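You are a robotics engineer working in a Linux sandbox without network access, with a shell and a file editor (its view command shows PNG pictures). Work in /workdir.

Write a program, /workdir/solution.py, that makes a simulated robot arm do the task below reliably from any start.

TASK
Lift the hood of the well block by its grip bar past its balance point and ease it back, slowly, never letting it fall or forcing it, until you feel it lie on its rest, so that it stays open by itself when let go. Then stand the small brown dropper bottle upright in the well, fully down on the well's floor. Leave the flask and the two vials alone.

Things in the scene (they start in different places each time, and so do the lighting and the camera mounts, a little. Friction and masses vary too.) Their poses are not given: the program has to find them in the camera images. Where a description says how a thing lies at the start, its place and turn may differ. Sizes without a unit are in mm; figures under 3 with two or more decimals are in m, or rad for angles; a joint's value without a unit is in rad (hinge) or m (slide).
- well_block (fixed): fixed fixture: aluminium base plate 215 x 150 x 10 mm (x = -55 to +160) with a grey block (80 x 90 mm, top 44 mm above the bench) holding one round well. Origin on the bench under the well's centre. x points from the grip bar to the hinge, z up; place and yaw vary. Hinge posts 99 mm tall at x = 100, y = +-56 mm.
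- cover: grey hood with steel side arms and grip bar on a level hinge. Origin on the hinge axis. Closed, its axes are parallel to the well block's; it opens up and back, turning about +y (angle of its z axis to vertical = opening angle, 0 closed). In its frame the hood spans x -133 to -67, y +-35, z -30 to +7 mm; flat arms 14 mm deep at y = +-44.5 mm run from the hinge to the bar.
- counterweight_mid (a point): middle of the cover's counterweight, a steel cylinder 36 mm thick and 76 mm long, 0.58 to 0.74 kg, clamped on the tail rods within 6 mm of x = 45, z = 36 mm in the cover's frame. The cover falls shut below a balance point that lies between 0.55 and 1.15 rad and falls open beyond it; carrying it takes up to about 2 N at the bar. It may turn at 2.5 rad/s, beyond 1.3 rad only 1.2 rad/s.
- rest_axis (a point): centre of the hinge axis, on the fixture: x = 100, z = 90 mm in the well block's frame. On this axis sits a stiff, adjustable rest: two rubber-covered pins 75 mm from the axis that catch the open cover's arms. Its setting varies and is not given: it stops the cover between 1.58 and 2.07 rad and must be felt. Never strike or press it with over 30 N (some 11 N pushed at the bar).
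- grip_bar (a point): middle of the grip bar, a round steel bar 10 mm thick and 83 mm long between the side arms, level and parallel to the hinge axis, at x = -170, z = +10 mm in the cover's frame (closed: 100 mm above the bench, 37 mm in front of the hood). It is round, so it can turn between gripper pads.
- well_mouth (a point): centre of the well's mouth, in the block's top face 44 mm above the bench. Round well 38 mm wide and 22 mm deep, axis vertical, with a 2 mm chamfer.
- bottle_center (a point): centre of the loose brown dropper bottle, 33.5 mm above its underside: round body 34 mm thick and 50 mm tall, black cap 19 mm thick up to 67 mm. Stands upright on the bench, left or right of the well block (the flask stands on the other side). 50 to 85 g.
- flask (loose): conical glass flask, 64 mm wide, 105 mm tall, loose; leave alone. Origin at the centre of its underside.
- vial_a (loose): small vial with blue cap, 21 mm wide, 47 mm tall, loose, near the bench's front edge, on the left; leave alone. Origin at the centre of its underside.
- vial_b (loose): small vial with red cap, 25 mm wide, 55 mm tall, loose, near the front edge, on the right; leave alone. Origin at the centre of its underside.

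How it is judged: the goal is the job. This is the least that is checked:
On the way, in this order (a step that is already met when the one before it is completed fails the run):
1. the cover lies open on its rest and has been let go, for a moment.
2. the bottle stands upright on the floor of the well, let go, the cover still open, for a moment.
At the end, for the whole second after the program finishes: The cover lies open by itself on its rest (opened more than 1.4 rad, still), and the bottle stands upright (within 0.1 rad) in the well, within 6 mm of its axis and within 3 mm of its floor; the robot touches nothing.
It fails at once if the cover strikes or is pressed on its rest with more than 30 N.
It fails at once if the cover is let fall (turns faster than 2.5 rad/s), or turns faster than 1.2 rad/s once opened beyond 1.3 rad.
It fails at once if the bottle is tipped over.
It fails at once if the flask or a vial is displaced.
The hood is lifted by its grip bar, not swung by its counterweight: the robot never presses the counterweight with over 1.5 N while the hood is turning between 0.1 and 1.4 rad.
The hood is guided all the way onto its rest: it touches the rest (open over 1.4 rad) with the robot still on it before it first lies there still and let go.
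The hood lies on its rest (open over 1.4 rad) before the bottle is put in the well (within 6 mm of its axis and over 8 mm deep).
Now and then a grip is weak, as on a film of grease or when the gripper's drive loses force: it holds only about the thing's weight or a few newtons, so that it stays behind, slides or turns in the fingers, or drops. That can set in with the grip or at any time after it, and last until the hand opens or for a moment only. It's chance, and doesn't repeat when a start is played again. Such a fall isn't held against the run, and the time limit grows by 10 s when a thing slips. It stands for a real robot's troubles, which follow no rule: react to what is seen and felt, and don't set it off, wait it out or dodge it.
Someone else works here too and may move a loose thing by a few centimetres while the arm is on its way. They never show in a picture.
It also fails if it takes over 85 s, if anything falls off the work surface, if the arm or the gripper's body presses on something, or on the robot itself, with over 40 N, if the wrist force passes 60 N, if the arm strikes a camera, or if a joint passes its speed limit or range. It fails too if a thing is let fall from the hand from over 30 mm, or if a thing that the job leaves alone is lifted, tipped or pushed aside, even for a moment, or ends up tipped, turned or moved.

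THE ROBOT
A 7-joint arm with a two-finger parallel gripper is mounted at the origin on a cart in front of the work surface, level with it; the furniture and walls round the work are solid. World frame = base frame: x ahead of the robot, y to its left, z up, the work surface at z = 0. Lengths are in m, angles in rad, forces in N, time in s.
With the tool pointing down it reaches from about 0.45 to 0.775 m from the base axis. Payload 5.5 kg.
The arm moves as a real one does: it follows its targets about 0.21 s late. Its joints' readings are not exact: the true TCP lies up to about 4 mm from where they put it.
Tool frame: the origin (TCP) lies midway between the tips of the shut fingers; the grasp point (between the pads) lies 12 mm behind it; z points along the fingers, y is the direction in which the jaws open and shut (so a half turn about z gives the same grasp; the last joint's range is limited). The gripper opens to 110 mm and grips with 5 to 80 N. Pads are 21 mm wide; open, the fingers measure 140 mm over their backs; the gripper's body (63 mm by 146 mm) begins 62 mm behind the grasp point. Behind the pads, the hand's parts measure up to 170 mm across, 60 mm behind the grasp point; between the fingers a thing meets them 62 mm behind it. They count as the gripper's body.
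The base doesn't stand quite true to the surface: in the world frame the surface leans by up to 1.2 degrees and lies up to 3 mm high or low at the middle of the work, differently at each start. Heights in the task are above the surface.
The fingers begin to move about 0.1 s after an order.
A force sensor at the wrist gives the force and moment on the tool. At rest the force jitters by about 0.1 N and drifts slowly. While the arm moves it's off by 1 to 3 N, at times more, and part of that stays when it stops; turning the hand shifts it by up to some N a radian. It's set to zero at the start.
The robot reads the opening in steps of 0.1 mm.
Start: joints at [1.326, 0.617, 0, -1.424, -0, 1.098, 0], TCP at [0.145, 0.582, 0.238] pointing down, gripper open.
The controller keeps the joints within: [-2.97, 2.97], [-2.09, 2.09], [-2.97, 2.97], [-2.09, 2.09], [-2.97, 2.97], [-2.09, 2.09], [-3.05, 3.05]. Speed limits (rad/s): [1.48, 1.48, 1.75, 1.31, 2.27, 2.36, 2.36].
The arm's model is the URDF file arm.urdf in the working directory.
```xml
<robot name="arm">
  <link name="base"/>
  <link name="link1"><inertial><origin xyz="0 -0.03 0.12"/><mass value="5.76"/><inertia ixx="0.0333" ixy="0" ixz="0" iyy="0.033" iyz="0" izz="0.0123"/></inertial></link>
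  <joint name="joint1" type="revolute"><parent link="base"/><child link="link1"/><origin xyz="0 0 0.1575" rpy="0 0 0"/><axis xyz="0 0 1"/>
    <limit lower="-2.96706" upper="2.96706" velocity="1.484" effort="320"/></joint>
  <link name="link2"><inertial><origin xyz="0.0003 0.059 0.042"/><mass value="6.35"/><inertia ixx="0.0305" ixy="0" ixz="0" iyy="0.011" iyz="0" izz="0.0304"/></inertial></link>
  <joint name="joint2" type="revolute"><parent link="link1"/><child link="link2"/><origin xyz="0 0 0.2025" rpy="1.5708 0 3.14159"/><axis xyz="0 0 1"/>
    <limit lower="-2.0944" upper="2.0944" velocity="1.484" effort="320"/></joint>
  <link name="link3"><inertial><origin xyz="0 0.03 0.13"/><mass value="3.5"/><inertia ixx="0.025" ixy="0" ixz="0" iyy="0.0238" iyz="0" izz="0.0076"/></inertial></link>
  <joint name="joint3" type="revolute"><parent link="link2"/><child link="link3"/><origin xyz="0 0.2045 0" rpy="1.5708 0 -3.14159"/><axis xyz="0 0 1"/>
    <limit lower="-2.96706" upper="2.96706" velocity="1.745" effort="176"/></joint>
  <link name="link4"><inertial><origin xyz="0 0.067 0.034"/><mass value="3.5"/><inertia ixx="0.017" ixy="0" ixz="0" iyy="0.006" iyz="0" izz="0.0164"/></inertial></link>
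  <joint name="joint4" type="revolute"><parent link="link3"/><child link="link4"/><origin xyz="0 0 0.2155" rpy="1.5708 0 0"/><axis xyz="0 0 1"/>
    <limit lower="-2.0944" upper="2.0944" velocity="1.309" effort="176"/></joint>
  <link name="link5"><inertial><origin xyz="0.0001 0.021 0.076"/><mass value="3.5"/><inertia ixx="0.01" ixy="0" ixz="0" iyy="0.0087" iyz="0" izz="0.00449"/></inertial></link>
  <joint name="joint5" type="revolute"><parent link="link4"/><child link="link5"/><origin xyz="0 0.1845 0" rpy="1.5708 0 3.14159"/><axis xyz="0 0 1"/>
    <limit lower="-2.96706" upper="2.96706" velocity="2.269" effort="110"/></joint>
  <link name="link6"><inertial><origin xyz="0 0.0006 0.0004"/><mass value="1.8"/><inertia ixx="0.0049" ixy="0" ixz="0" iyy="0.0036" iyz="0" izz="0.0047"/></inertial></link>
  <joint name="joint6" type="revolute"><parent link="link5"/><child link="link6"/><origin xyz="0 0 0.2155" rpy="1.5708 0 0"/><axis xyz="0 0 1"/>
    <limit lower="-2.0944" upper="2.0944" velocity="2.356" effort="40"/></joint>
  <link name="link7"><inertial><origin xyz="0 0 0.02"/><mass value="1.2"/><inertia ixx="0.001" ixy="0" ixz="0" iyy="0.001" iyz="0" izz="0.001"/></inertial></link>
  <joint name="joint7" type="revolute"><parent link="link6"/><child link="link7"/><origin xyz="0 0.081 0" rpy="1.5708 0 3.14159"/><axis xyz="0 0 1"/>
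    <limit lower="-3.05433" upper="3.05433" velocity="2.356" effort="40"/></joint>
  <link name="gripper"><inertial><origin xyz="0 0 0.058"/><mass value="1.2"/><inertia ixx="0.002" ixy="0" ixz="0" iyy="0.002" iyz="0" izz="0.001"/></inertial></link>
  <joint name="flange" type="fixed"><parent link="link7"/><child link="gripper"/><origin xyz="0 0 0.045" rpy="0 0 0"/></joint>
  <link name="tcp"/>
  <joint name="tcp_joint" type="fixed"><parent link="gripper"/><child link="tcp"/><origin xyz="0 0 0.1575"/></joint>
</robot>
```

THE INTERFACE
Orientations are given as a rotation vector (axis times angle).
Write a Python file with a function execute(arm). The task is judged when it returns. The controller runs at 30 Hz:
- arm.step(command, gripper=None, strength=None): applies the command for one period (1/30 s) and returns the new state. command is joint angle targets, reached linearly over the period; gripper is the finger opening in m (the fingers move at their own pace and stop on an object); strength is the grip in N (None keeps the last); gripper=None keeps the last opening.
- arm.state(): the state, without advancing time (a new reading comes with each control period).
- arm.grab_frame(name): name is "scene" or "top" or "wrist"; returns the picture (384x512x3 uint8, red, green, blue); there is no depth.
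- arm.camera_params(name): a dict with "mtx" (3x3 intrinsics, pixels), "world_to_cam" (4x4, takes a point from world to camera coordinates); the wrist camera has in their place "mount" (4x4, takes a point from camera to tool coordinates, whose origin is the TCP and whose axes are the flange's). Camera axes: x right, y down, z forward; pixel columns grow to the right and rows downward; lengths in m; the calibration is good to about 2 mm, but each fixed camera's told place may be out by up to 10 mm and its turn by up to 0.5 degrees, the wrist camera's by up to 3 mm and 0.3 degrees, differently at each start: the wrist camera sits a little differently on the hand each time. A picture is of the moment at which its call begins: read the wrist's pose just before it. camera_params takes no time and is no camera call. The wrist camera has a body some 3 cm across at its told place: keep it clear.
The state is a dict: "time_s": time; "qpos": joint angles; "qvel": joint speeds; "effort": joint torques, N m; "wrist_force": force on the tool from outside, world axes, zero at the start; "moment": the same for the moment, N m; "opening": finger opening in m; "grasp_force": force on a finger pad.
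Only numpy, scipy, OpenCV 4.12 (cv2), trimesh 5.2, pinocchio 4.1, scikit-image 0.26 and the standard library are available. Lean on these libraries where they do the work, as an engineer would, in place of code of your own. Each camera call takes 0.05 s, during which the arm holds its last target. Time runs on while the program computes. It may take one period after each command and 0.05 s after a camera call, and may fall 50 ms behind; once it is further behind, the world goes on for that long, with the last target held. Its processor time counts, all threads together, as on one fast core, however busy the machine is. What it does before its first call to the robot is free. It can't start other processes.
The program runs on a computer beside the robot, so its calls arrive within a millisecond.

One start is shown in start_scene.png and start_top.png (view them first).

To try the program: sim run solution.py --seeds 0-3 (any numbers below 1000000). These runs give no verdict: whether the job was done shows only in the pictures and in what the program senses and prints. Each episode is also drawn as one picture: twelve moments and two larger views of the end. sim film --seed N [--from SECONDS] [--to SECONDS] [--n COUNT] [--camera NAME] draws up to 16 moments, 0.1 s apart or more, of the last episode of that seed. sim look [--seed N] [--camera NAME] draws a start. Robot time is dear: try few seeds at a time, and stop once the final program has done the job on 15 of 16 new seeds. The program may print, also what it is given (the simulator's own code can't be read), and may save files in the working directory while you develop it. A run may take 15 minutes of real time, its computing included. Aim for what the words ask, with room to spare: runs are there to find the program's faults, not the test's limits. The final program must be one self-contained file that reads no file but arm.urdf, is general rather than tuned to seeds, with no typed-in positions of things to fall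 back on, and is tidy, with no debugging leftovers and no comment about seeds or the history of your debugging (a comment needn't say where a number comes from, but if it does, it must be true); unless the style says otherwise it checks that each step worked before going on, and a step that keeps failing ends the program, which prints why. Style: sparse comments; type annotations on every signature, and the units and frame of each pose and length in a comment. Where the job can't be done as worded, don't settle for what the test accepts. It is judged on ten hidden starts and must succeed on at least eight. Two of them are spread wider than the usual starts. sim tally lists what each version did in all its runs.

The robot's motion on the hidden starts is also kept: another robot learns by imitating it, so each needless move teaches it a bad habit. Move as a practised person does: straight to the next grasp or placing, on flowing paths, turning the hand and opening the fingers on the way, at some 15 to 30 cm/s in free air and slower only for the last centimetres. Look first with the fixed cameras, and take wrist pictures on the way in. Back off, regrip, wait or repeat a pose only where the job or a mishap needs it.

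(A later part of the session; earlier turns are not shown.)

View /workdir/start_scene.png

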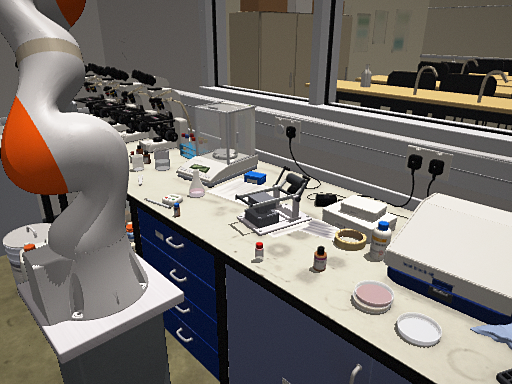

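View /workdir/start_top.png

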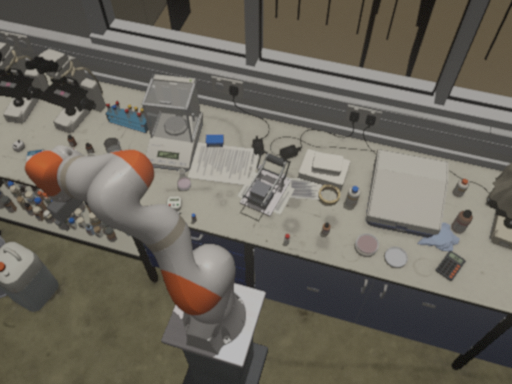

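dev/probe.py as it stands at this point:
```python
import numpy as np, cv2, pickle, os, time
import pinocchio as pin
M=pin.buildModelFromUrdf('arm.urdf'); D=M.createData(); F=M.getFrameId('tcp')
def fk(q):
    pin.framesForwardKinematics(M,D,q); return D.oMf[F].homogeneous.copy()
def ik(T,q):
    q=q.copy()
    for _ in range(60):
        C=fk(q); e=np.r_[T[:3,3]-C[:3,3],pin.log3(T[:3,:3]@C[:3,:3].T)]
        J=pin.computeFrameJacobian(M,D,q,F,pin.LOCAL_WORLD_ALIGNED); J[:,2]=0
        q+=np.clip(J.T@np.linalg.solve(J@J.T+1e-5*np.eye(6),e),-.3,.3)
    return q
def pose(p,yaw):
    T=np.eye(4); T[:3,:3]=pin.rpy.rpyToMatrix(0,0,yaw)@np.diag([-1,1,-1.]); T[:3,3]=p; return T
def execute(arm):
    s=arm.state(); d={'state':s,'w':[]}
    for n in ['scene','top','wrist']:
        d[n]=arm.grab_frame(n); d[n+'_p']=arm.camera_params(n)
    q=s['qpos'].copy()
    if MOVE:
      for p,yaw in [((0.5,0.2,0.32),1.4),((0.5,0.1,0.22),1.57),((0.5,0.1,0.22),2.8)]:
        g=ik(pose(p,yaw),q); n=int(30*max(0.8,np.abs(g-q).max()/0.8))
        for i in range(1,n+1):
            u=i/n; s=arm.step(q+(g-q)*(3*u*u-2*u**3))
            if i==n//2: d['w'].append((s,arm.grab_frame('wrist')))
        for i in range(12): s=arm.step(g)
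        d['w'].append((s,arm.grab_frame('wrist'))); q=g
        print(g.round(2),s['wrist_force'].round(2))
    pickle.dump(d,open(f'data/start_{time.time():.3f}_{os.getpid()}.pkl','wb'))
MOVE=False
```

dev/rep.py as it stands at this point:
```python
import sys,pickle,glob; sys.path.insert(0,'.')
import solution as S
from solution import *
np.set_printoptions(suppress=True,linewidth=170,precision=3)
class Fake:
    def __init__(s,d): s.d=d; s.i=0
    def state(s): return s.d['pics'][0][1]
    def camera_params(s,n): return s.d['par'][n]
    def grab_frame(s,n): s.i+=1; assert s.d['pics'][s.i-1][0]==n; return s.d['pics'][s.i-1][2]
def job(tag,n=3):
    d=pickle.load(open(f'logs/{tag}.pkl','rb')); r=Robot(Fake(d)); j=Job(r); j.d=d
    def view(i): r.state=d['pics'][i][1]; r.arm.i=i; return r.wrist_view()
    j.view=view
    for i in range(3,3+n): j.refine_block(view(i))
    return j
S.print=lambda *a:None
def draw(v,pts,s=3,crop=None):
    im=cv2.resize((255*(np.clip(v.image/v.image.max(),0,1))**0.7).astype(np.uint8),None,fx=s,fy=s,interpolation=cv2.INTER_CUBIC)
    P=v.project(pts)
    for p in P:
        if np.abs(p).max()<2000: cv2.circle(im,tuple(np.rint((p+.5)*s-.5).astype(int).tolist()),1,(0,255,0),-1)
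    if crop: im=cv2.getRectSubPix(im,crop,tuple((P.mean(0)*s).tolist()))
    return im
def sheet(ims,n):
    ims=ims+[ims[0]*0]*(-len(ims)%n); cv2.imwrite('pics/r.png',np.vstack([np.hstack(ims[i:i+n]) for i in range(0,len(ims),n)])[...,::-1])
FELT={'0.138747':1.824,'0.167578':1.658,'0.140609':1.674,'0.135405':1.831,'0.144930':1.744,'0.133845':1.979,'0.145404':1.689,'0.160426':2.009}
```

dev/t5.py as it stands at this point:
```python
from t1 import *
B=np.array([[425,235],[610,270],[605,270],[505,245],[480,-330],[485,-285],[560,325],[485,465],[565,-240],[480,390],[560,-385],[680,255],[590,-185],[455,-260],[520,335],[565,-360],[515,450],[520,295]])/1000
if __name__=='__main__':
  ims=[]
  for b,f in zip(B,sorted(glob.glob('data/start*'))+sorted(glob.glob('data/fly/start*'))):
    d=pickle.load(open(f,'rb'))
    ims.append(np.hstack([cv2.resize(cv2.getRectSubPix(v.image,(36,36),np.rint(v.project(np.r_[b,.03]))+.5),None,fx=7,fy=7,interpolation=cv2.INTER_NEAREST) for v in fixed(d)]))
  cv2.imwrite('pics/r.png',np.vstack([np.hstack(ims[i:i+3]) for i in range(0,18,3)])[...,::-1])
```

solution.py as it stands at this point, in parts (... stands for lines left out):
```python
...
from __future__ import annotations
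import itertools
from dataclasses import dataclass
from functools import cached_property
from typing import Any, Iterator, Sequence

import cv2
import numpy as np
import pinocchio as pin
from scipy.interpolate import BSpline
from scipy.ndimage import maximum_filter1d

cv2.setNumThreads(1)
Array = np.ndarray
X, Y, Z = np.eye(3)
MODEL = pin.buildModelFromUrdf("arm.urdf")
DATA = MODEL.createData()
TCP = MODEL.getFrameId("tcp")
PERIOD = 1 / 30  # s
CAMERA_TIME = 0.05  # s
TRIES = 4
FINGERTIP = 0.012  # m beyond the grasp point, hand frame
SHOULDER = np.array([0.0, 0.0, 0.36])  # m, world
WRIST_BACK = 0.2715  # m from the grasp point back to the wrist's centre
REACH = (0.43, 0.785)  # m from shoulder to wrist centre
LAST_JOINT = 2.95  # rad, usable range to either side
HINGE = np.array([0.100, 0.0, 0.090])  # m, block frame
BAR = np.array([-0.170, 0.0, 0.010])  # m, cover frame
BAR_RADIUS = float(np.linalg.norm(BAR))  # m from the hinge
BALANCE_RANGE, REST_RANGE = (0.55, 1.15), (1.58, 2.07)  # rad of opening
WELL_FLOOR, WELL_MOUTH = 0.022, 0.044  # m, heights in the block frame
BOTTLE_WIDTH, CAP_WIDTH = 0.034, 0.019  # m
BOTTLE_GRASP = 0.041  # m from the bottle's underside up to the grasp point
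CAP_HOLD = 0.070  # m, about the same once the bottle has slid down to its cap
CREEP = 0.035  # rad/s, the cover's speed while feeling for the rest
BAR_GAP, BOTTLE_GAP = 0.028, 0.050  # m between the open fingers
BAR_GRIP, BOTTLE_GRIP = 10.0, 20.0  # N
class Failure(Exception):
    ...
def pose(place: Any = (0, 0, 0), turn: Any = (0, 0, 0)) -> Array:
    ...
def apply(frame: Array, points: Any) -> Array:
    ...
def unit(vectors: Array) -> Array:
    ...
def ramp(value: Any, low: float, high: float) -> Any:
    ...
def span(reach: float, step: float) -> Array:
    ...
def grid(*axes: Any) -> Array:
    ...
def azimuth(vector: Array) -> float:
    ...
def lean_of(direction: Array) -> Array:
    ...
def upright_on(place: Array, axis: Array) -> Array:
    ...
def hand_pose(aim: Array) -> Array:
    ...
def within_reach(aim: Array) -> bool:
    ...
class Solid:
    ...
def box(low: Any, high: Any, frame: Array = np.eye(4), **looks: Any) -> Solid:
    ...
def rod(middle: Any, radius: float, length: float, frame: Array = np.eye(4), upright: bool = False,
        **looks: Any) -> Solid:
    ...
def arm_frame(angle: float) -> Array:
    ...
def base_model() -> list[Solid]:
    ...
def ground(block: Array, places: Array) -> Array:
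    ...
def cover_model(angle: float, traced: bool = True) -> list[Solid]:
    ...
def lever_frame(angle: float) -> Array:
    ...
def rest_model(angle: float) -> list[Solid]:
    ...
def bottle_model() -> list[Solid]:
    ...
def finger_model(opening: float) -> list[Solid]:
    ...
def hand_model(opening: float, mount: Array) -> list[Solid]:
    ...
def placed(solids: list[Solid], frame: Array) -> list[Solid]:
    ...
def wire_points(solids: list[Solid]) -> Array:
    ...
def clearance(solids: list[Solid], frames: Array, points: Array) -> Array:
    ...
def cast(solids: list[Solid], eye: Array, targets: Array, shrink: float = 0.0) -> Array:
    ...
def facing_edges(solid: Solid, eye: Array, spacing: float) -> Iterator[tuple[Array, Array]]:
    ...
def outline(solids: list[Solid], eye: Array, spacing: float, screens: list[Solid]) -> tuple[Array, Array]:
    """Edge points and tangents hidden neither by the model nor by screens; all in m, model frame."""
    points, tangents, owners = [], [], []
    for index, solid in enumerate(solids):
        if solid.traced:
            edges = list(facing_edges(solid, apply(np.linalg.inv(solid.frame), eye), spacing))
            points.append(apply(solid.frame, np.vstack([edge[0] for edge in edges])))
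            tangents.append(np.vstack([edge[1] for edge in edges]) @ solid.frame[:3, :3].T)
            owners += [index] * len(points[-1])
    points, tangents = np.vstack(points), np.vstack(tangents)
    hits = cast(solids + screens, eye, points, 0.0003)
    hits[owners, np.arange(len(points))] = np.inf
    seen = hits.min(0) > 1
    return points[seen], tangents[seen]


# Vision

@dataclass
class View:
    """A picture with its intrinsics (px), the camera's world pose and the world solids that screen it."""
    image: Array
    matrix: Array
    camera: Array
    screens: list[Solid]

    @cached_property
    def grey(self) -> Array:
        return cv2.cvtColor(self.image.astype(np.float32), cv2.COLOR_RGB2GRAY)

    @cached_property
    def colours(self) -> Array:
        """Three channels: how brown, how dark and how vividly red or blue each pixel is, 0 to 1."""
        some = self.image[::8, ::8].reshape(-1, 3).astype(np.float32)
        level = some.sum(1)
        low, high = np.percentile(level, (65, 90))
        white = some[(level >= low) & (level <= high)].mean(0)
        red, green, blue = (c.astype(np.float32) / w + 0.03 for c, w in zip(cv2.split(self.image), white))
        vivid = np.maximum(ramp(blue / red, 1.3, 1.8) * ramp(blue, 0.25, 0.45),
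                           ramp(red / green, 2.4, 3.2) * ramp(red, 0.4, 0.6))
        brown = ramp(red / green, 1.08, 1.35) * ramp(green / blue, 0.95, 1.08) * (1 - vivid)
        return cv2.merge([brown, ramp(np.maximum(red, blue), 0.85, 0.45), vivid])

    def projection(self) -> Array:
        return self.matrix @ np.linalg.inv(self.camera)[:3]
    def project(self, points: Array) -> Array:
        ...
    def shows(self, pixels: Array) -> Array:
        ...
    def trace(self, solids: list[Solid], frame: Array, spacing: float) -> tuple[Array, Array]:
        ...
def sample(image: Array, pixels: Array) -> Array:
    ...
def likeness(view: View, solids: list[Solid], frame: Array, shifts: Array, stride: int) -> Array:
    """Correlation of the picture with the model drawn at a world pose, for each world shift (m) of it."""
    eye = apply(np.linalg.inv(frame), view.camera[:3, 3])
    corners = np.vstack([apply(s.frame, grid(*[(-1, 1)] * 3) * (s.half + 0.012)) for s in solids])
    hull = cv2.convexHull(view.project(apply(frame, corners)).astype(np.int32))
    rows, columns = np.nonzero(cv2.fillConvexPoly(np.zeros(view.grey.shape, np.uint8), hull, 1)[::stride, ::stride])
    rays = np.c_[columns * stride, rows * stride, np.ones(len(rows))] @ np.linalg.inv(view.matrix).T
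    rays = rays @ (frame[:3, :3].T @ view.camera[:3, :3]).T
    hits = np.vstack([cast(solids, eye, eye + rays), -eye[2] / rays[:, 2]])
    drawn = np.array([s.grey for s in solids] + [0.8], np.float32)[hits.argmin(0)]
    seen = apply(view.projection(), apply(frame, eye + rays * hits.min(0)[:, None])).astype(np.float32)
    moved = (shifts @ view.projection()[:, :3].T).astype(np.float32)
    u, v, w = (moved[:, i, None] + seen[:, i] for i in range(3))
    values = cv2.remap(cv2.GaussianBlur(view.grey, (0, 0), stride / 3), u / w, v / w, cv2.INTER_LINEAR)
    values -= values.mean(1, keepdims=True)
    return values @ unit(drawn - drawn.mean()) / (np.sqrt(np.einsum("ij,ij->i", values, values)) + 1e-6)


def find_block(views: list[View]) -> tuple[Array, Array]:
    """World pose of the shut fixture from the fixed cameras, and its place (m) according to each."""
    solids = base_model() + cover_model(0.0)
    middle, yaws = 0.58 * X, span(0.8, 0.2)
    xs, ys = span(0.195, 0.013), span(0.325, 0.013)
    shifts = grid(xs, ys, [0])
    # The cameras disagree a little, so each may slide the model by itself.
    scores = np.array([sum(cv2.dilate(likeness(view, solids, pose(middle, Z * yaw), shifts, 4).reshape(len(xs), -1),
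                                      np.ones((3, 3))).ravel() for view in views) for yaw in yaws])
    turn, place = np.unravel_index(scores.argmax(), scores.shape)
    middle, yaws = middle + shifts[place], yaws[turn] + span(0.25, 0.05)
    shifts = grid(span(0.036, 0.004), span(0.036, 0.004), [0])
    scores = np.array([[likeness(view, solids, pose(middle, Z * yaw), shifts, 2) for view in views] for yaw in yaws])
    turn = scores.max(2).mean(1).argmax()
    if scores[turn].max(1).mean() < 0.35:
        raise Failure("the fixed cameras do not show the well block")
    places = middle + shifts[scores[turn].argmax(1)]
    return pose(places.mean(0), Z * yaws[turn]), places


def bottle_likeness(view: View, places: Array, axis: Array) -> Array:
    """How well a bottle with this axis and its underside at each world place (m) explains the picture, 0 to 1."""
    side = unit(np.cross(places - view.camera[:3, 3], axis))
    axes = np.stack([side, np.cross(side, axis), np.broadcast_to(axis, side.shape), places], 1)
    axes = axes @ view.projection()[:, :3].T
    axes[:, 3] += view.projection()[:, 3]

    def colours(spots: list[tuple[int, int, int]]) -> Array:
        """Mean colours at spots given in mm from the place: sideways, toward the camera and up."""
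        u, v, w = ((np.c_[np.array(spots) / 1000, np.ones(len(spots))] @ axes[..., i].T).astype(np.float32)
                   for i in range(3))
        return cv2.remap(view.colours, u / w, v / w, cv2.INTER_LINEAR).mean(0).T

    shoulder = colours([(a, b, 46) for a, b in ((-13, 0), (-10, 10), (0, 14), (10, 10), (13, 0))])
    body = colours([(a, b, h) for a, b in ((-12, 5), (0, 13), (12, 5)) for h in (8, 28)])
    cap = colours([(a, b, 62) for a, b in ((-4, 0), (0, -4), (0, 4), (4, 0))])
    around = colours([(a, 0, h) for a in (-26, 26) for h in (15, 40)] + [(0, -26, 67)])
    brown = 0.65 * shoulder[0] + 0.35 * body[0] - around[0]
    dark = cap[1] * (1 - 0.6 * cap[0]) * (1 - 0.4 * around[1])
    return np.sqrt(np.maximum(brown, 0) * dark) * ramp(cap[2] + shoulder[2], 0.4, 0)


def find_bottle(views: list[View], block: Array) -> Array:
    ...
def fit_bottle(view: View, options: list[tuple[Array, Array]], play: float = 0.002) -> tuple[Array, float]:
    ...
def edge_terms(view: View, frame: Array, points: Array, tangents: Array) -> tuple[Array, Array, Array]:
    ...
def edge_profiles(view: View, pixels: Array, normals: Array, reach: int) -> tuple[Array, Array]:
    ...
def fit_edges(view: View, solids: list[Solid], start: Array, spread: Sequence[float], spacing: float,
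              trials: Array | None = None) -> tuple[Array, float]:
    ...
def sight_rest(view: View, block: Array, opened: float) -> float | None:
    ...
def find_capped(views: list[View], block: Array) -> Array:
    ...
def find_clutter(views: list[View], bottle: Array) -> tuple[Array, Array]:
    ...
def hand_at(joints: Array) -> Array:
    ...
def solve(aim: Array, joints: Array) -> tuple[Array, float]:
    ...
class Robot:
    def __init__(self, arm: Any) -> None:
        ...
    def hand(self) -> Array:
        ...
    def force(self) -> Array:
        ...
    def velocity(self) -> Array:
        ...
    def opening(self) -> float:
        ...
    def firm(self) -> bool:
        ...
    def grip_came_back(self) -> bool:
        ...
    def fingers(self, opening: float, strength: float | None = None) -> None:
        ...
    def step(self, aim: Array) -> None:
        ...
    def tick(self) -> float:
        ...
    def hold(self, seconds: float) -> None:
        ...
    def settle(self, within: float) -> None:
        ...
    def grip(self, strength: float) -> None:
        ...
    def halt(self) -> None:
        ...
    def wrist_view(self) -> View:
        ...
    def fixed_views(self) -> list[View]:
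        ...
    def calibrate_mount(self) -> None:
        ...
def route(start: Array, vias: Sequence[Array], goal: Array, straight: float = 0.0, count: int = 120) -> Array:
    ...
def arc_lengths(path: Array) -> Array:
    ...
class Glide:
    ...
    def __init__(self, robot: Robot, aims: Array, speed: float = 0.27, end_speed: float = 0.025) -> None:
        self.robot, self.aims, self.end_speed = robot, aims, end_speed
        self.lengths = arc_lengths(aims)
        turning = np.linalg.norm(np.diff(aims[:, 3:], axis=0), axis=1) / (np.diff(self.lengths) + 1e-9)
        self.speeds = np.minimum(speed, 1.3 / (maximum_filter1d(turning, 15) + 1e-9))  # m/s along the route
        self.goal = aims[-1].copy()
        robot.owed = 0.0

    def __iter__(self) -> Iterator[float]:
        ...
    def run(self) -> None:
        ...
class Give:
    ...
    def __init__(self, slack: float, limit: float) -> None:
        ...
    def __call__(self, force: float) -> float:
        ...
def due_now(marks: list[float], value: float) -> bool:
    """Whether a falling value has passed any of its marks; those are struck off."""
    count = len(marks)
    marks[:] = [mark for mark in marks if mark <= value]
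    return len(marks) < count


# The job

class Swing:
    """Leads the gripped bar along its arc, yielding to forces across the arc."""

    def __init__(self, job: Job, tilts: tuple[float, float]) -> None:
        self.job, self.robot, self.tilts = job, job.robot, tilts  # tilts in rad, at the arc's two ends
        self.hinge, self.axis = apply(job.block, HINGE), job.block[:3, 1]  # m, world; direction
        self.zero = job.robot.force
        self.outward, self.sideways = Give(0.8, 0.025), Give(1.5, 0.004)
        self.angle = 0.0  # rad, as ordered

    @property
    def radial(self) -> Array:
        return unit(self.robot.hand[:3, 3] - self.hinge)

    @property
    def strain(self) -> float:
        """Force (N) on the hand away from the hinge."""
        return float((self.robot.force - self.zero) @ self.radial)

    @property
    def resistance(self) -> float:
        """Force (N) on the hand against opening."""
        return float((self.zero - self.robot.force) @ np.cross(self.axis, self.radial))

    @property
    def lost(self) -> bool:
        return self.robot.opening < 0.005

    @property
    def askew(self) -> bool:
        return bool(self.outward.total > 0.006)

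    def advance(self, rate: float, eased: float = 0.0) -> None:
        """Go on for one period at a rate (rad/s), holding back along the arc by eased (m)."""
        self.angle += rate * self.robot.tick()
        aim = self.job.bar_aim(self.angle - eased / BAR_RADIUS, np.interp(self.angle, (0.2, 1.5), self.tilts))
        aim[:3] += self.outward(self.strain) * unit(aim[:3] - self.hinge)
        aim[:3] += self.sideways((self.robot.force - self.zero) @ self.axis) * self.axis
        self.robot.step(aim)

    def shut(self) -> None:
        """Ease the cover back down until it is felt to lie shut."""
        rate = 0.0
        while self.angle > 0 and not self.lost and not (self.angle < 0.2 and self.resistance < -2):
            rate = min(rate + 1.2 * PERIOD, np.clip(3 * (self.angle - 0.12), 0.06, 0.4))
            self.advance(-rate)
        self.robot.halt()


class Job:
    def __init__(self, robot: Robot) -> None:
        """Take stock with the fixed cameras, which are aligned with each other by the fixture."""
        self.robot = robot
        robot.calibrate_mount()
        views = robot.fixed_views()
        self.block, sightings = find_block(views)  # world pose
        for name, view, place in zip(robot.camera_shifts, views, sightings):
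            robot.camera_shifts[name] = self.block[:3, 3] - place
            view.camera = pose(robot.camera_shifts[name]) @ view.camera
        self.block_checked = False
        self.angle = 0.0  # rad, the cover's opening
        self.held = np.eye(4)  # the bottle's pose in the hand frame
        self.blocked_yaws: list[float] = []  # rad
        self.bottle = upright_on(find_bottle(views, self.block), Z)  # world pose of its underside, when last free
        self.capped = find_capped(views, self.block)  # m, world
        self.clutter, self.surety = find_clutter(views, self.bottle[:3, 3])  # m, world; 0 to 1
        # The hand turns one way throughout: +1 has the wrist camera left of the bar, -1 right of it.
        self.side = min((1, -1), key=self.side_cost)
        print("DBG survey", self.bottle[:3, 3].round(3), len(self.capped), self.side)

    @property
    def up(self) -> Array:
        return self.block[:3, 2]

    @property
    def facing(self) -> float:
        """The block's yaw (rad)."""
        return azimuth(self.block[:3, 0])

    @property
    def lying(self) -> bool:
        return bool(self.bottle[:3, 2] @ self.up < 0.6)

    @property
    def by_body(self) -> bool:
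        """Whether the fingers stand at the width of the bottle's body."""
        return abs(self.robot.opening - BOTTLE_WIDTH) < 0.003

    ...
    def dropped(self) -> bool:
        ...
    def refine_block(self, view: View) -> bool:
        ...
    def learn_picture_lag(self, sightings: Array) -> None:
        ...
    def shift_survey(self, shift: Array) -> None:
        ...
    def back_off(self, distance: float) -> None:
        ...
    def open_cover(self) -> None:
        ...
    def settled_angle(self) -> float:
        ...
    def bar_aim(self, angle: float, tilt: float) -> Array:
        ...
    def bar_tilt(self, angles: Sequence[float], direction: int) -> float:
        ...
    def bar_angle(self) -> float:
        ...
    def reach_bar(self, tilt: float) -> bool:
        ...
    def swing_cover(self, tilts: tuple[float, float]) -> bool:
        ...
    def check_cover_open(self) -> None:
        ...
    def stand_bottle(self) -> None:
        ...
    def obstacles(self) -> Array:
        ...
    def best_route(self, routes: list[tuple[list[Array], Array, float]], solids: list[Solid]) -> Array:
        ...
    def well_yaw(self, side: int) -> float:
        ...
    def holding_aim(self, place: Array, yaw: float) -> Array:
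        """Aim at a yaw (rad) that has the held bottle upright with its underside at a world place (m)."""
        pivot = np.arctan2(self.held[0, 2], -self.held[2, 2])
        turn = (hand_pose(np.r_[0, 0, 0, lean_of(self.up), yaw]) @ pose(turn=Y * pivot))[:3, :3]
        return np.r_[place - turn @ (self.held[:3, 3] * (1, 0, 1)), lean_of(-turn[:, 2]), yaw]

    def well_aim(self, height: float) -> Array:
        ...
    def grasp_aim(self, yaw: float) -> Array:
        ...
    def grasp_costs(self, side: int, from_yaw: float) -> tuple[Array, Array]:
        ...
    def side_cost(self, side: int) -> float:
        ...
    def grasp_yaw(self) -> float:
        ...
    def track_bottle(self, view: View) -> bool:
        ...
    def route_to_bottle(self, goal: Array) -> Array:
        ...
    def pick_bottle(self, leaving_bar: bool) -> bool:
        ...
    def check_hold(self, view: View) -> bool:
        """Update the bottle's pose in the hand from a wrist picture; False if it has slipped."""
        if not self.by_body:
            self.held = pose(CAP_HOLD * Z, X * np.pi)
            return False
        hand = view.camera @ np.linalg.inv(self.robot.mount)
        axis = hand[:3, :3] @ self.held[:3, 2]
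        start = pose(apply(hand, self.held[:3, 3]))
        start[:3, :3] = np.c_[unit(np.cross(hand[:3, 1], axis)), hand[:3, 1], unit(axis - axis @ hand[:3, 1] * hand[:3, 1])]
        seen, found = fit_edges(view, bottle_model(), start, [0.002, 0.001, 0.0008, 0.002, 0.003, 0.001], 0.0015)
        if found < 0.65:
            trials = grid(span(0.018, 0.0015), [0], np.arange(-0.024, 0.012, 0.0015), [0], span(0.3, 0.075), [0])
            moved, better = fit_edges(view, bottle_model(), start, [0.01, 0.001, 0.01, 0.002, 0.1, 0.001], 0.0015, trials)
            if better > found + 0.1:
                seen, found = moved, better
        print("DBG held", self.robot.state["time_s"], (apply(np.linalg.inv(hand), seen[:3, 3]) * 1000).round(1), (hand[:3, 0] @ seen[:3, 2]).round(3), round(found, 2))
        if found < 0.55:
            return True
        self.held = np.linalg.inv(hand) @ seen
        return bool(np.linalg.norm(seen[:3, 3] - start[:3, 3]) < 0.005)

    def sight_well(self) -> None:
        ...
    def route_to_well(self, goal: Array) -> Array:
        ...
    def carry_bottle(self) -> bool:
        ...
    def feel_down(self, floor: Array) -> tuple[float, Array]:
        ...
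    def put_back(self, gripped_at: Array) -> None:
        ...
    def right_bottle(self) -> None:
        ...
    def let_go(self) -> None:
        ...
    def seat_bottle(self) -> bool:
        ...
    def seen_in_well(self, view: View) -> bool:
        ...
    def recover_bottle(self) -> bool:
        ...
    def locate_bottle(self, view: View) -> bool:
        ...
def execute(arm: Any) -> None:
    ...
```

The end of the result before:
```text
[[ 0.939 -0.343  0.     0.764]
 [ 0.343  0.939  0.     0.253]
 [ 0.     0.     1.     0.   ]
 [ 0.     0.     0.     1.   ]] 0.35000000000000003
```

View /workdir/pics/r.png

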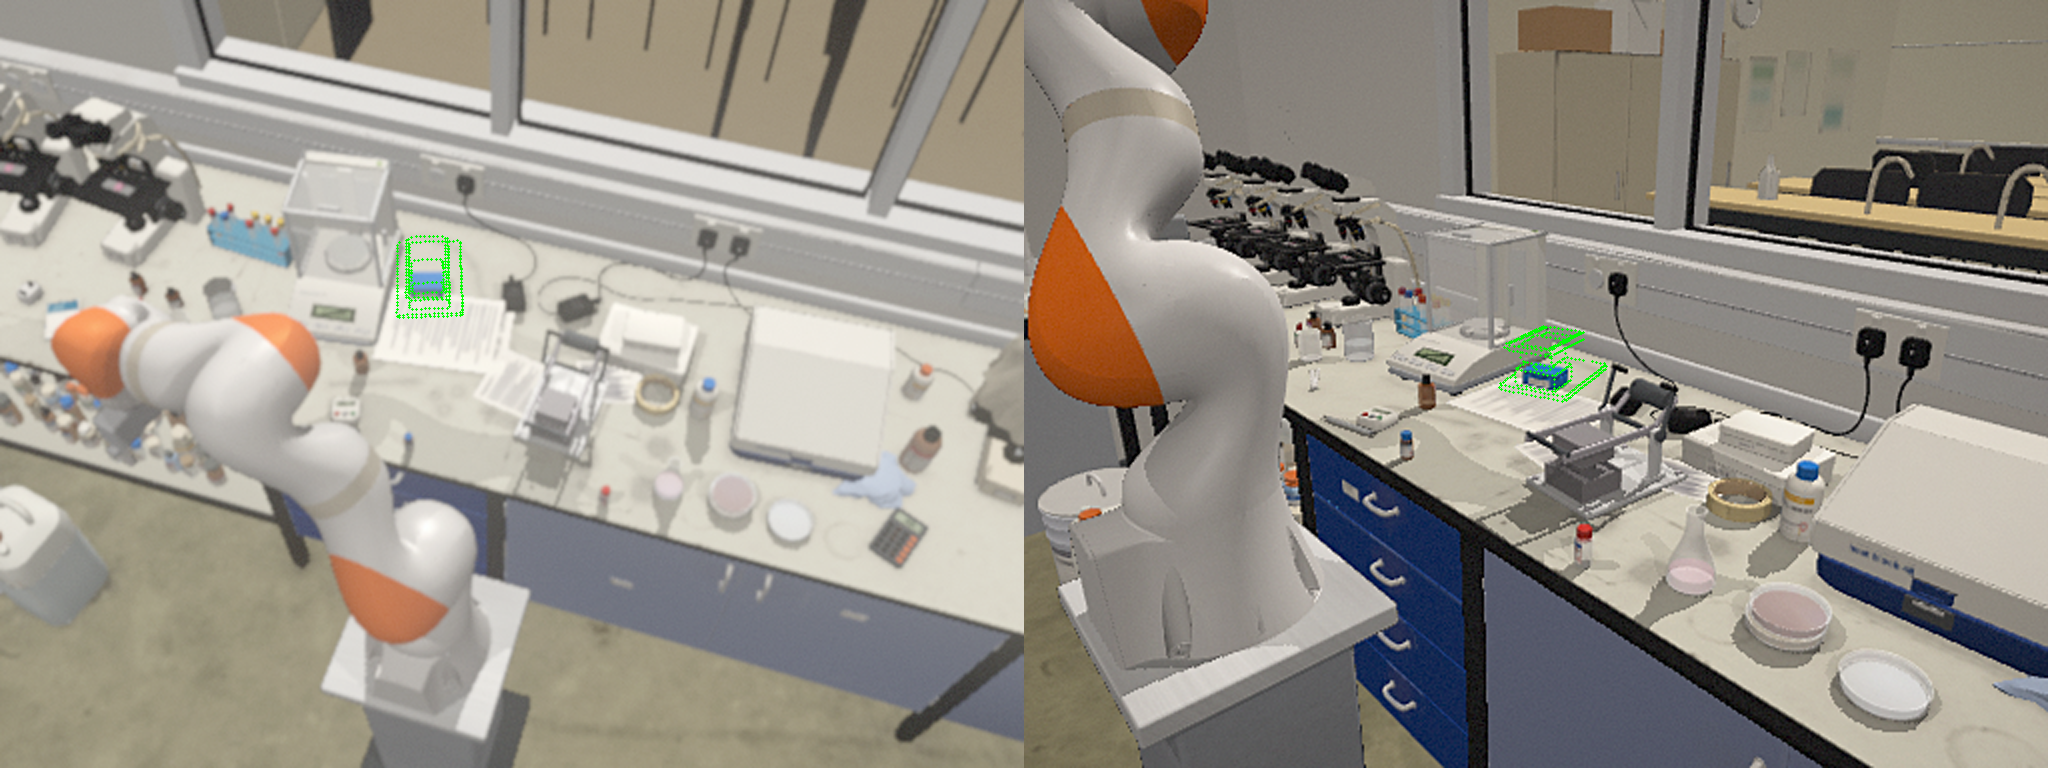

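```bash
cd /workdir; python - <<'E'
s=open('solution.py').read()
def R(a,b):
    global s
    assert s.count(a)==1,a; s=s.replace(a,b)
def B(a,b,new):
    global s
    i=s.index(a); j=s.index(b,i); s=s[:i]+new+s[j:]
R('''    @cached_property
    def colours''','''    @cached_property
    def pale(self) -> Array:
        """A grey picture in which coloured things are light, unlike the grey fixture."""
        image = cv2.GaussianBlur(self.image.astype(np.float32), (0, 0), 0.8)
        red, green, blue = cv2.split(image)
        grey = (red + green + blue) / 3
        return np.maximum(grey, np.median(grey[::8, ::8]) * ramp(np.abs(red - blue) / (grey + 10), 0.25, 0.6))

    @cached_property
    def colours''')
R("cv2.remap(cv2.GaussianBlur(view.grey, (0, 0), stride / 3), u / w","cv2.remap(view.pale, u / w")
B("def find_block","def bottle_likeness",'''def find_block(views: list[View]) -> tuple[Array, Array]:
    """World pose of the shut fixture from the fixed cameras, and its place (m) according to each."""
    solids = base_model() + cover_model(0.0)

    def match(middle: Array, yaws: Array, shifts: Array, stride: int) -> Array:
        return np.array([[likeness(view, solids, pose(middle, Z * yaw), shifts, stride) for view in views] for yaw in yaws])

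    # The cameras disagree a little, so each may slide the model by itself.
    middle, yaws, xs, ys = 0.55 * X, span(0.8, 0.2), span(0.156, 0.013), span(0.325, 0.013)
    places = middle + grid(xs, ys, [0])
    scores = match(middle, yaws, places - middle, 4).reshape(len(yaws), len(views), len(xs), len(ys))
    scores = maximum_filter(scores, (1, 1, 3, 3)).sum(1).reshape(len(yaws), -1)
    shifts, finds = grid(span(0.036, 0.006), span(0.036, 0.006), [0]), []
    for _ in range(3):
        turn, index = np.unravel_index(scores.argmax(), scores.shape)
        scores[:, np.linalg.norm(places - places[index], axis=1) < 0.06] = -np.inf
        closer = match(places[index], yaws[turn] + span(0.15, 0.15), shifts, 3)
        best = closer.max(2).mean(1).argmax()
        finds.append((closer[best].max(1).mean(), yaws[turn] + 0.15 * (best - 1),
                      places[index] + shifts[closer[best].argmax(1)].mean(0)))
    print("DBG finds", [(round(float(f[0]), 2), f[2][:2].round(2).tolist()) for f in finds])
    _, yaw, middle = max(finds, key=lambda find: find[0])
    yaws, shifts = yaw + span(0.15, 0.05), grid(span(0.028, 0.004), span(0.028, 0.004), [0])
    scores = match(middle, yaws, shifts, 2)
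    turn = scores.max(2).mean(1).argmax()
    if scores[turn].max(1).mean() < 0.35:
        raise Failure("the fixed cameras do not show the well block")
    places = middle + shifts[scores[turn].argmax(1)]
    return pose(places.mean(0), Z * yaws[turn]), places


''')
R("import maximum_filter1d","import maximum_filter")
R("maximum_filter1d(turning","maximum_filter(turning")
B("        axis = hand[:3, :3] @ self.held[:3, 2]\n","        seen, found = fit_edges(view, bottle_model(), start, [0.002, 0.001",'''        start = hand @ pose(self.held[:3, 3], Y * (np.pi - self.pivot))
''')
R('''        pivot = np.arctan2(self.held[0, 2], -self.held[2, 2])
''','')
R("pose(turn=Y * pivot)","pose(turn=Y * self.pivot)")
R('''    @property
    def by_body''','''    @property
    def pivot(self) -> float:
        """The held bottle's tilt (rad) about the line between the pads."""
        return float(np.arctan2(self.held[0, 2], -self.held[2, 2]))

    @property
    def by_body''')
open('solution.py','w').write(s)
E
sed -i 's/^MOVE=.*/MOVE=False/' dev/probe.py; sim run dev/probe.py --seeds 100-123 | tail -1
cat > dev/t11.py <<'E'
from rep import *
import time
S.print=lambda *a:print(*a[1:],end=' ') if a[0] in('DBG finds','DBG survey') else 0
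Ds=[]
for f in sorted(glob.glob('data/start*'))+sorted(glob.glob('data/fly/start*')):
    d=pickle.load(open(f,'rb')); Ds.append(dict(pics=[(n,d['state'],d[n]) for n in('wrist','top','scene')],par={n:d[n+'_p'] for n in('wrist','top','scene')}))
Ds+=[pickle.load(open(f'logs/{t}.pkl','rb')) for t in('0.151460','0.129435','0.129371','0.149918','0.165653','0.160375','0.173874','0.122249')]
ims=[]
for D in Ds:
    t=time.process_time(); j=Job(Robot(Fake(D))); t=time.process_time()-t; print(round(j.facing,2),j.bar_tilt([0],-1).__round__(2),j.bar_tilt([1.6,1.85,2.1],1).__round__(2),(j.robot.mount[:3,3]*1000).round(1),round(t,2))
    j.robot.arm.i=1; v=j.robot.fixed_views()[0]; m=[cover_model(0)[i] for i in(0,1)]
    im=draw(v,np.vstack([apply(j.block,v.trace(m,j.block,.012)[0]),j.bottle[:3,3]+[[0,0,0],[0,0,.067]]]),1)
    ims.append(cv2.resize(im[120:260,120:380],None,fx=1.25,fy=1.25))
sheet(ims,6)
E
OMP_NUM_THREADS=1 python dev/t11.py
```

View /workdir/pics/r.png

```text
24 run
[(0.55, [0.54, -0.05]), (0.39, [0.5, -0.1]), (0.52, [0.55, -0.05])] [0.416 0.238 0.   ] 480 1 -0.25 -0.0 0.0 [ -84.3   21.8 -125.8] 0.63
[(0.58, [0.55, 0.01]), (0.45, [0.5, -0.01]), (0.44, [0.54, 0.02])] [0.612 0.273 0.   ] 497 1 0.05 -0.0 0.0 [ -81.9   21.5 -124.4] 0.45
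[(0.7, [0.51, 0.01]), (0.64, [0.51, 0.02]), (0.42, [0.49, -0.02])] [0.605 0.28  0.   ] 371 1 -0.35 -0.0 0.0 [ -80.1   22.1 -126.9] 0.47
[(0.65, [0.56, 0.12]), (0.53, [0.57, 0.12]), (0.46, [0.55, 0.09])] [0.507 0.252 0.   ] 384 1 -0.3 -0.0 0.0 [ -81.6   21.5 -127.9] 0.45
[(0.72, [0.51, -0.0]), (0.57, [0.52, 0.01]), (0.43, [0.49, -0.02])] [ 0.486 -0.322  0.   ] 316 1 -0.1 -0.0 0.0 [ -82.    22.4 -123.4] 0.47
[(0.66, [0.57, 0.13]), (0.44, [0.53, 0.11]), (0.51, [0.58, 0.14])] [ 0.493 -0.28   0.   ] 310 1 -0.15 -0.0 0.0 [ -82.9   20.3 -124.8] 0.58
[(0.7, [0.56, 0.15]), (0.7, [0.56, 0.15]), (0.42, [0.52, 0.13])] [0.556 0.322 0.   ] 265 1 -0.15 -0.0 0.0 [ -82.1   20.5 -124.8] 0.52
[(0.75, [0.5, -0.03]), (0.7, [0.51, -0.02]), (0.54, [0.48, -0.03])] [0.458 0.441 0.   ] 366 1 -0.25 -0.0 0.0 [ -83.9   19.5 -127.1] 0.47
[(0.59, [0.56, 0.05]), (0.5, [0.53, 0.03]), (0.46, [0.53, 0.04])] [ 0.563 -0.238  0.   ] 386 1 -0.3 -0.0 0.0 [ -82.    22.6 -124.7] 0.61
[(0.65, [0.58, 0.02]), (0.56, [0.58, 0.02]), (0.42, [0.53, -0.0])] [0.479 0.392 0.   ] 406 1 -0.2 -0.0 0.0 [ -81.    21.2 -123.8] 0.72
[(0.59, [0.46, 0.1]), (0.58, [0.47, 0.1]), (0.42, [0.45, 0.05])] [ 0.563 -0.385  0.   ] 447 1 -0.3 -0.08 0.0 [ -84.5   22.2 -126.2] 0.7
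[(0.71, [0.56, 0.14]), (0.65, [0.56, 0.15]), (0.47, [0.53, 0.12])] [0.682 0.259 0.   ] 250 1 -0.15 -0.0 0.0 [ -82.1   22.9 -124.2] 0.76
[(0.64, [0.56, 0.05]), (0.47, [0.53, 0.03]), (0.53, [0.58, 0.05])] [ 0.598 -0.182  0.   ] 487 1 0.2 -0.0 0.0 [ -83.4   22.1 -125. ] 0.52
[(0.69, [0.51, 0.04]), (0.54, [0.52, 0.06]), (0.34, [0.63, -0.18])] [ 0.451 -0.273  0.   ] 364 1 -0.3 -0.0 0.0 [ -81.5   18.7 -123.7] 0.54
[(0.59, [0.58, 0.03]), (0.48, [0.53, 0.02]), (0.37, [0.63, 0.03])] [0.528 0.35  0.   ] 456 1 -0.1 -0.0 0.0 [ -83.6   20.9 -123.8] 0.67
[(0.71, [0.49, -0.01]), (0.66, [0.49, -0.01]), (0.45, [0.46, -0.03])] [ 0.577 -0.357  0.   ] 381 1 -0.15 -0.04 0.0 [ -80.2   20.9 -123.7] 0.5
[(0.64, [0.53, 0.02]), (0.57, [0.52, 0.01]), (0.41, [0.5, 0.01])] [ 0.528 -0.413  0.   ] 402 1 -0.35 -0.0 0.0 [ -83.9   21.  -125.2] 0.48
[(0.65, [0.52, 0.14]), (0.63, [0.52, 0.14]), (0.47, [0.48, 0.11])] [0.465 0.266 0.   ] 244 1 -0.15 -0.0 0.0 [ -81.    20.9 -128.2] 0.48
[(0.66, [0.52, -0.01]), (0.54, [0.52, -0.0]), (0.45, [0.48, -0.02])] [0.633 0.238 0.   ] 441 1 0.05 -0.0 0.0 [ -83.2   21.6 -124.6] 0.67
[(0.7, [0.5, 0.08]), (0.49, [0.47, 0.06]), (0.5, [0.51, 0.1])] [ 0.5   -0.399  0.   ] 293 1 0.25 -0.0 0.0 [ -83.3   22.7 -125.6] 0.75
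[(0.71, [0.48, -0.01]), (0.61, [0.49, 0.0]), (0.5, [0.47, -0.03])] [ 0.57  -0.217  0.   ] 562 1 -0.25 -0.08 0.0 [ -83.4   20.6 -124.7] 0.8
[(0.59, [0.53, -0.04]), (0.54, [0.52, -0.04]), (0.41, [0.49, -0.06])] [ 0.465 -0.371  0.   ] 566 1 -0.0 -0.0 0.0 [ -81.9   21.7 -124.6] 0.78
[(0.68, [0.5, 0.15]), (0.59, [0.49, 0.16]), (0.42, [0.48, 0.13])] [0.549 0.357 0.   ] 202 1 -0.05 -0.0 0.0 [ -81.4   24.  -125.1] 0.7
[(0.66, [0.5, -0.05]), (0.61, [0.5, -0.05]), (0.43, [0.46, -0.06])] [0.507 0.224 0.   ] 518 1 0.1 -0.0 0.0 [ -82.1   22.2 -126.7] 0.72
[(0.6, [0.53, 0.01]), (0.54, [0.53, 0.01]), (0.44, [0.5, -0.02])] [0.514 0.259 0.   ] 598 1 -0.1 -0.0 0.0 [ -84.2   21.1 -127.1] 0.68
[(0.73, [0.51, -0.04]), (0.58, [0.5, -0.05]), (0.56, [0.51, -0.02])] [ 0.535 -0.364  0.   ] 519 1 -0.1 -0.0 0.0 [ -81.3   24.1 -125.2] 0.78
[(0.63, [0.56, -0.02]), (0.46, [0.52, -0.04]), (0.44, [0.58, -0.01])] [0.493 0.203 0.   ] 654 1 0.25 -0.0 0.0 [ -83.7   21.4 -124. ] 0.75
[(0.56, [0.52, -0.12]), (0.38, [0.57, -0.11]), (0.31, [0.44, -0.06])] [ 0.486 -0.357  0.   ] 531 1 0.05 -0.0 0.0 [ -82.9   22.  -125.2] 0.81
[(0.63, [0.57, -0.03]), (0.45, [0.53, -0.04]), (0.55, [0.58, -0.03])] [0.444 0.252 0.   ] 322 1 0.05 -0.0 0.0 [ -79.5   21.5 -125.4] 0.76
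[(0.66, [0.51, 0.04]), (0.6, [0.51, 0.03]), (0.32, [0.48, -0.34])] [ 0.486 -0.301  0.   ] 473 1 -0.3 -0.0 0.0 [ -81.5   23.  -124.9] 0.51
[(0.67, [0.51, 0.05]), (0.6, [0.5, 0.04]), (0.35, [0.65, -0.19])] [ 0.423 -0.238  0.   ] 399 1 0.15 -0.0 0.0 [ -83.1   21.4 -127.1] 0.37
[(0.75, [0.48, -0.09]), (0.76, [0.48, -0.09]), (0.32, [0.5, 0.21])] [0.5   0.224 0.   ] 383 1 0.15 -0.04 0.0 [ -81.1   21.3 -128.8] 0.43
[(0.71, [0.56, 0.09]), (0.43, [0.53, 0.06]), (0.67, [0.57, 0.09])] [0.458 0.441 0.   ] 330 1 0.3 -0.0 0.0 [ -79.7   19.8 -126.3] 0.42
[(0.62, [0.49, -0.09]), (0.57, [0.49, -0.08]), (0.31, [0.69, -0.03])] [0.416 0.434 0.   ] 526 1 -0.1 -0.04 0.0 [ -81.1   21.5 -128.2] 0.43
[(0.61, [0.53, 0.04]), (0.45, [0.5, 0.02]), (0.48, [0.53, 0.05])] [0.486 0.217 0.   ] 517 1 -0.2 -0.0 0.0 [ -81.8   20.3 -126.6] 0.44
[(0.65, [0.54, 0.08]), (0.63, [0.54, 0.08]), (0.32, [0.47, -0.34])] [ 0.465 -0.322  0.   ] 402 1 -0.25 -0.0 0.0 [ -84.9   22.1 -124. ] 0.47
[(0.7, [0.5, 0.02]), (0.6, [0.5, 0.03]), (0.48, [0.48, -0.02])] [0.395 0.238 0.   ] 404 1 0.05 -0.0 0.0 [ -80.2   23.2 -124.7] 0.46
[(0.64, [0.54, -0.01]), (0.44, [0.5, -0.03]), (0.49, [0.54, 0.0])] [ 0.409 -0.413  0.   ] 549 1 0.15 -0.0 0.0 [ -81.8   19.9 -126.4] 0.47
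[(0.63, [0.52, -0.09]), (0.55, [0.51, -0.1]), (0.34, [0.43, -0.2])] [ 0.423 -0.252  0.   ] 413 1 -0.2 -0.0 0.0 [ -83.1   21.9 -127.3] 0.62
[(0.58, [0.52, 0.02]), (0.46, [0.51, -0.02]), (0.57, [0.51, 0.02])] [0.647 0.287 0.   ] 383 1 -0.2 -0.0 0.0 [ -82.4   21.  -124.4] 0.77
[(0.7, [0.52, 0.04]), (0.58, [0.51, 0.02]), (0.52, [0.52, 0.05])] [0.528 0.462 0.   ] 425 1 -0.3 -0.0 0.0 [ -83.7   22.4 -124.8] 0.8
[(0.7, [0.51, 0.16]), (0.55, [0.55, 0.18]), (0.44, [0.48, 0.15])] [0.528 0.287 0.   ] 386 1 0.25 -0.0 0.0 [ -83.2   19.4 -125.1] 0.6
[(0.5, [0.5, -0.12]), (0.37, [0.47, -0.16]), (0.34, [0.44, -0.15])] [0.528 0.329 0.   ] 425 1 -0.05 -0.0 0.0 [ -83.4   19.6 -125.3] 0.77
[(0.7, [0.49, 0.1]), (0.53, [0.48, 0.08]), (0.65, [0.49, 0.11])] [ 0.521 -0.28   0.   ] 361 1 -0.25 -0.0 0.0 [ -83.8   21.9 -123.5] 0.76
[(0.77, [0.51, 0.14]), (0.71, [0.52, 0.15]), (0.43, [0.48, 0.12])] [ 0.465 -0.266  0.   ] 363 1 -0.3 -0.0 0.0 [ -82.9   19.8 -125.5] 0.7
[(0.55, [0.56, 0.05]), (0.4, [0.52, 0.02]), (0.43, [0.59, 0.05])] [ 0.493 -0.406  0.   ] 418 1 0.05 -0.0 0.0 [ -81.9   21.6 -124.5] 0.71
[(0.7, [0.56, 0.02]), (0.62, [0.56, 0.03]), (0.45, [0.51, 0.01])] [ 0.542 -0.35   0.   ] 313 1 -0.25 -0.0 0.0 [ -81.1   21.5 -124.7] 0.78
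[(0.63, [0.51, -0.0]), (0.45, [0.48, -0.02]), (0.5, [0.52, 0.0])] [0.521 0.343 0.   ] 406 1 0.0 -0.0 0.0 [ -83.1   21.8 -126.4] 0.75
[(0.66, [0.53, 0.09]), (0.51, [0.51, 0.06]), (0.49, [0.53, 0.11])] [0.542 0.252 0.   ] 493 1 -0.3 -0.0 0.0 [ -82.6   21.7 -123. ] 0.77
[(0.68, [0.49, -0.07]), (0.57, [0.49, -0.06]), (0.42, [0.44, -0.1])] [0.514 0.434 0.   ] 415 1 0.0 -0.04 0.0 [ -79.9   19.2 -126.7] 0.79
```

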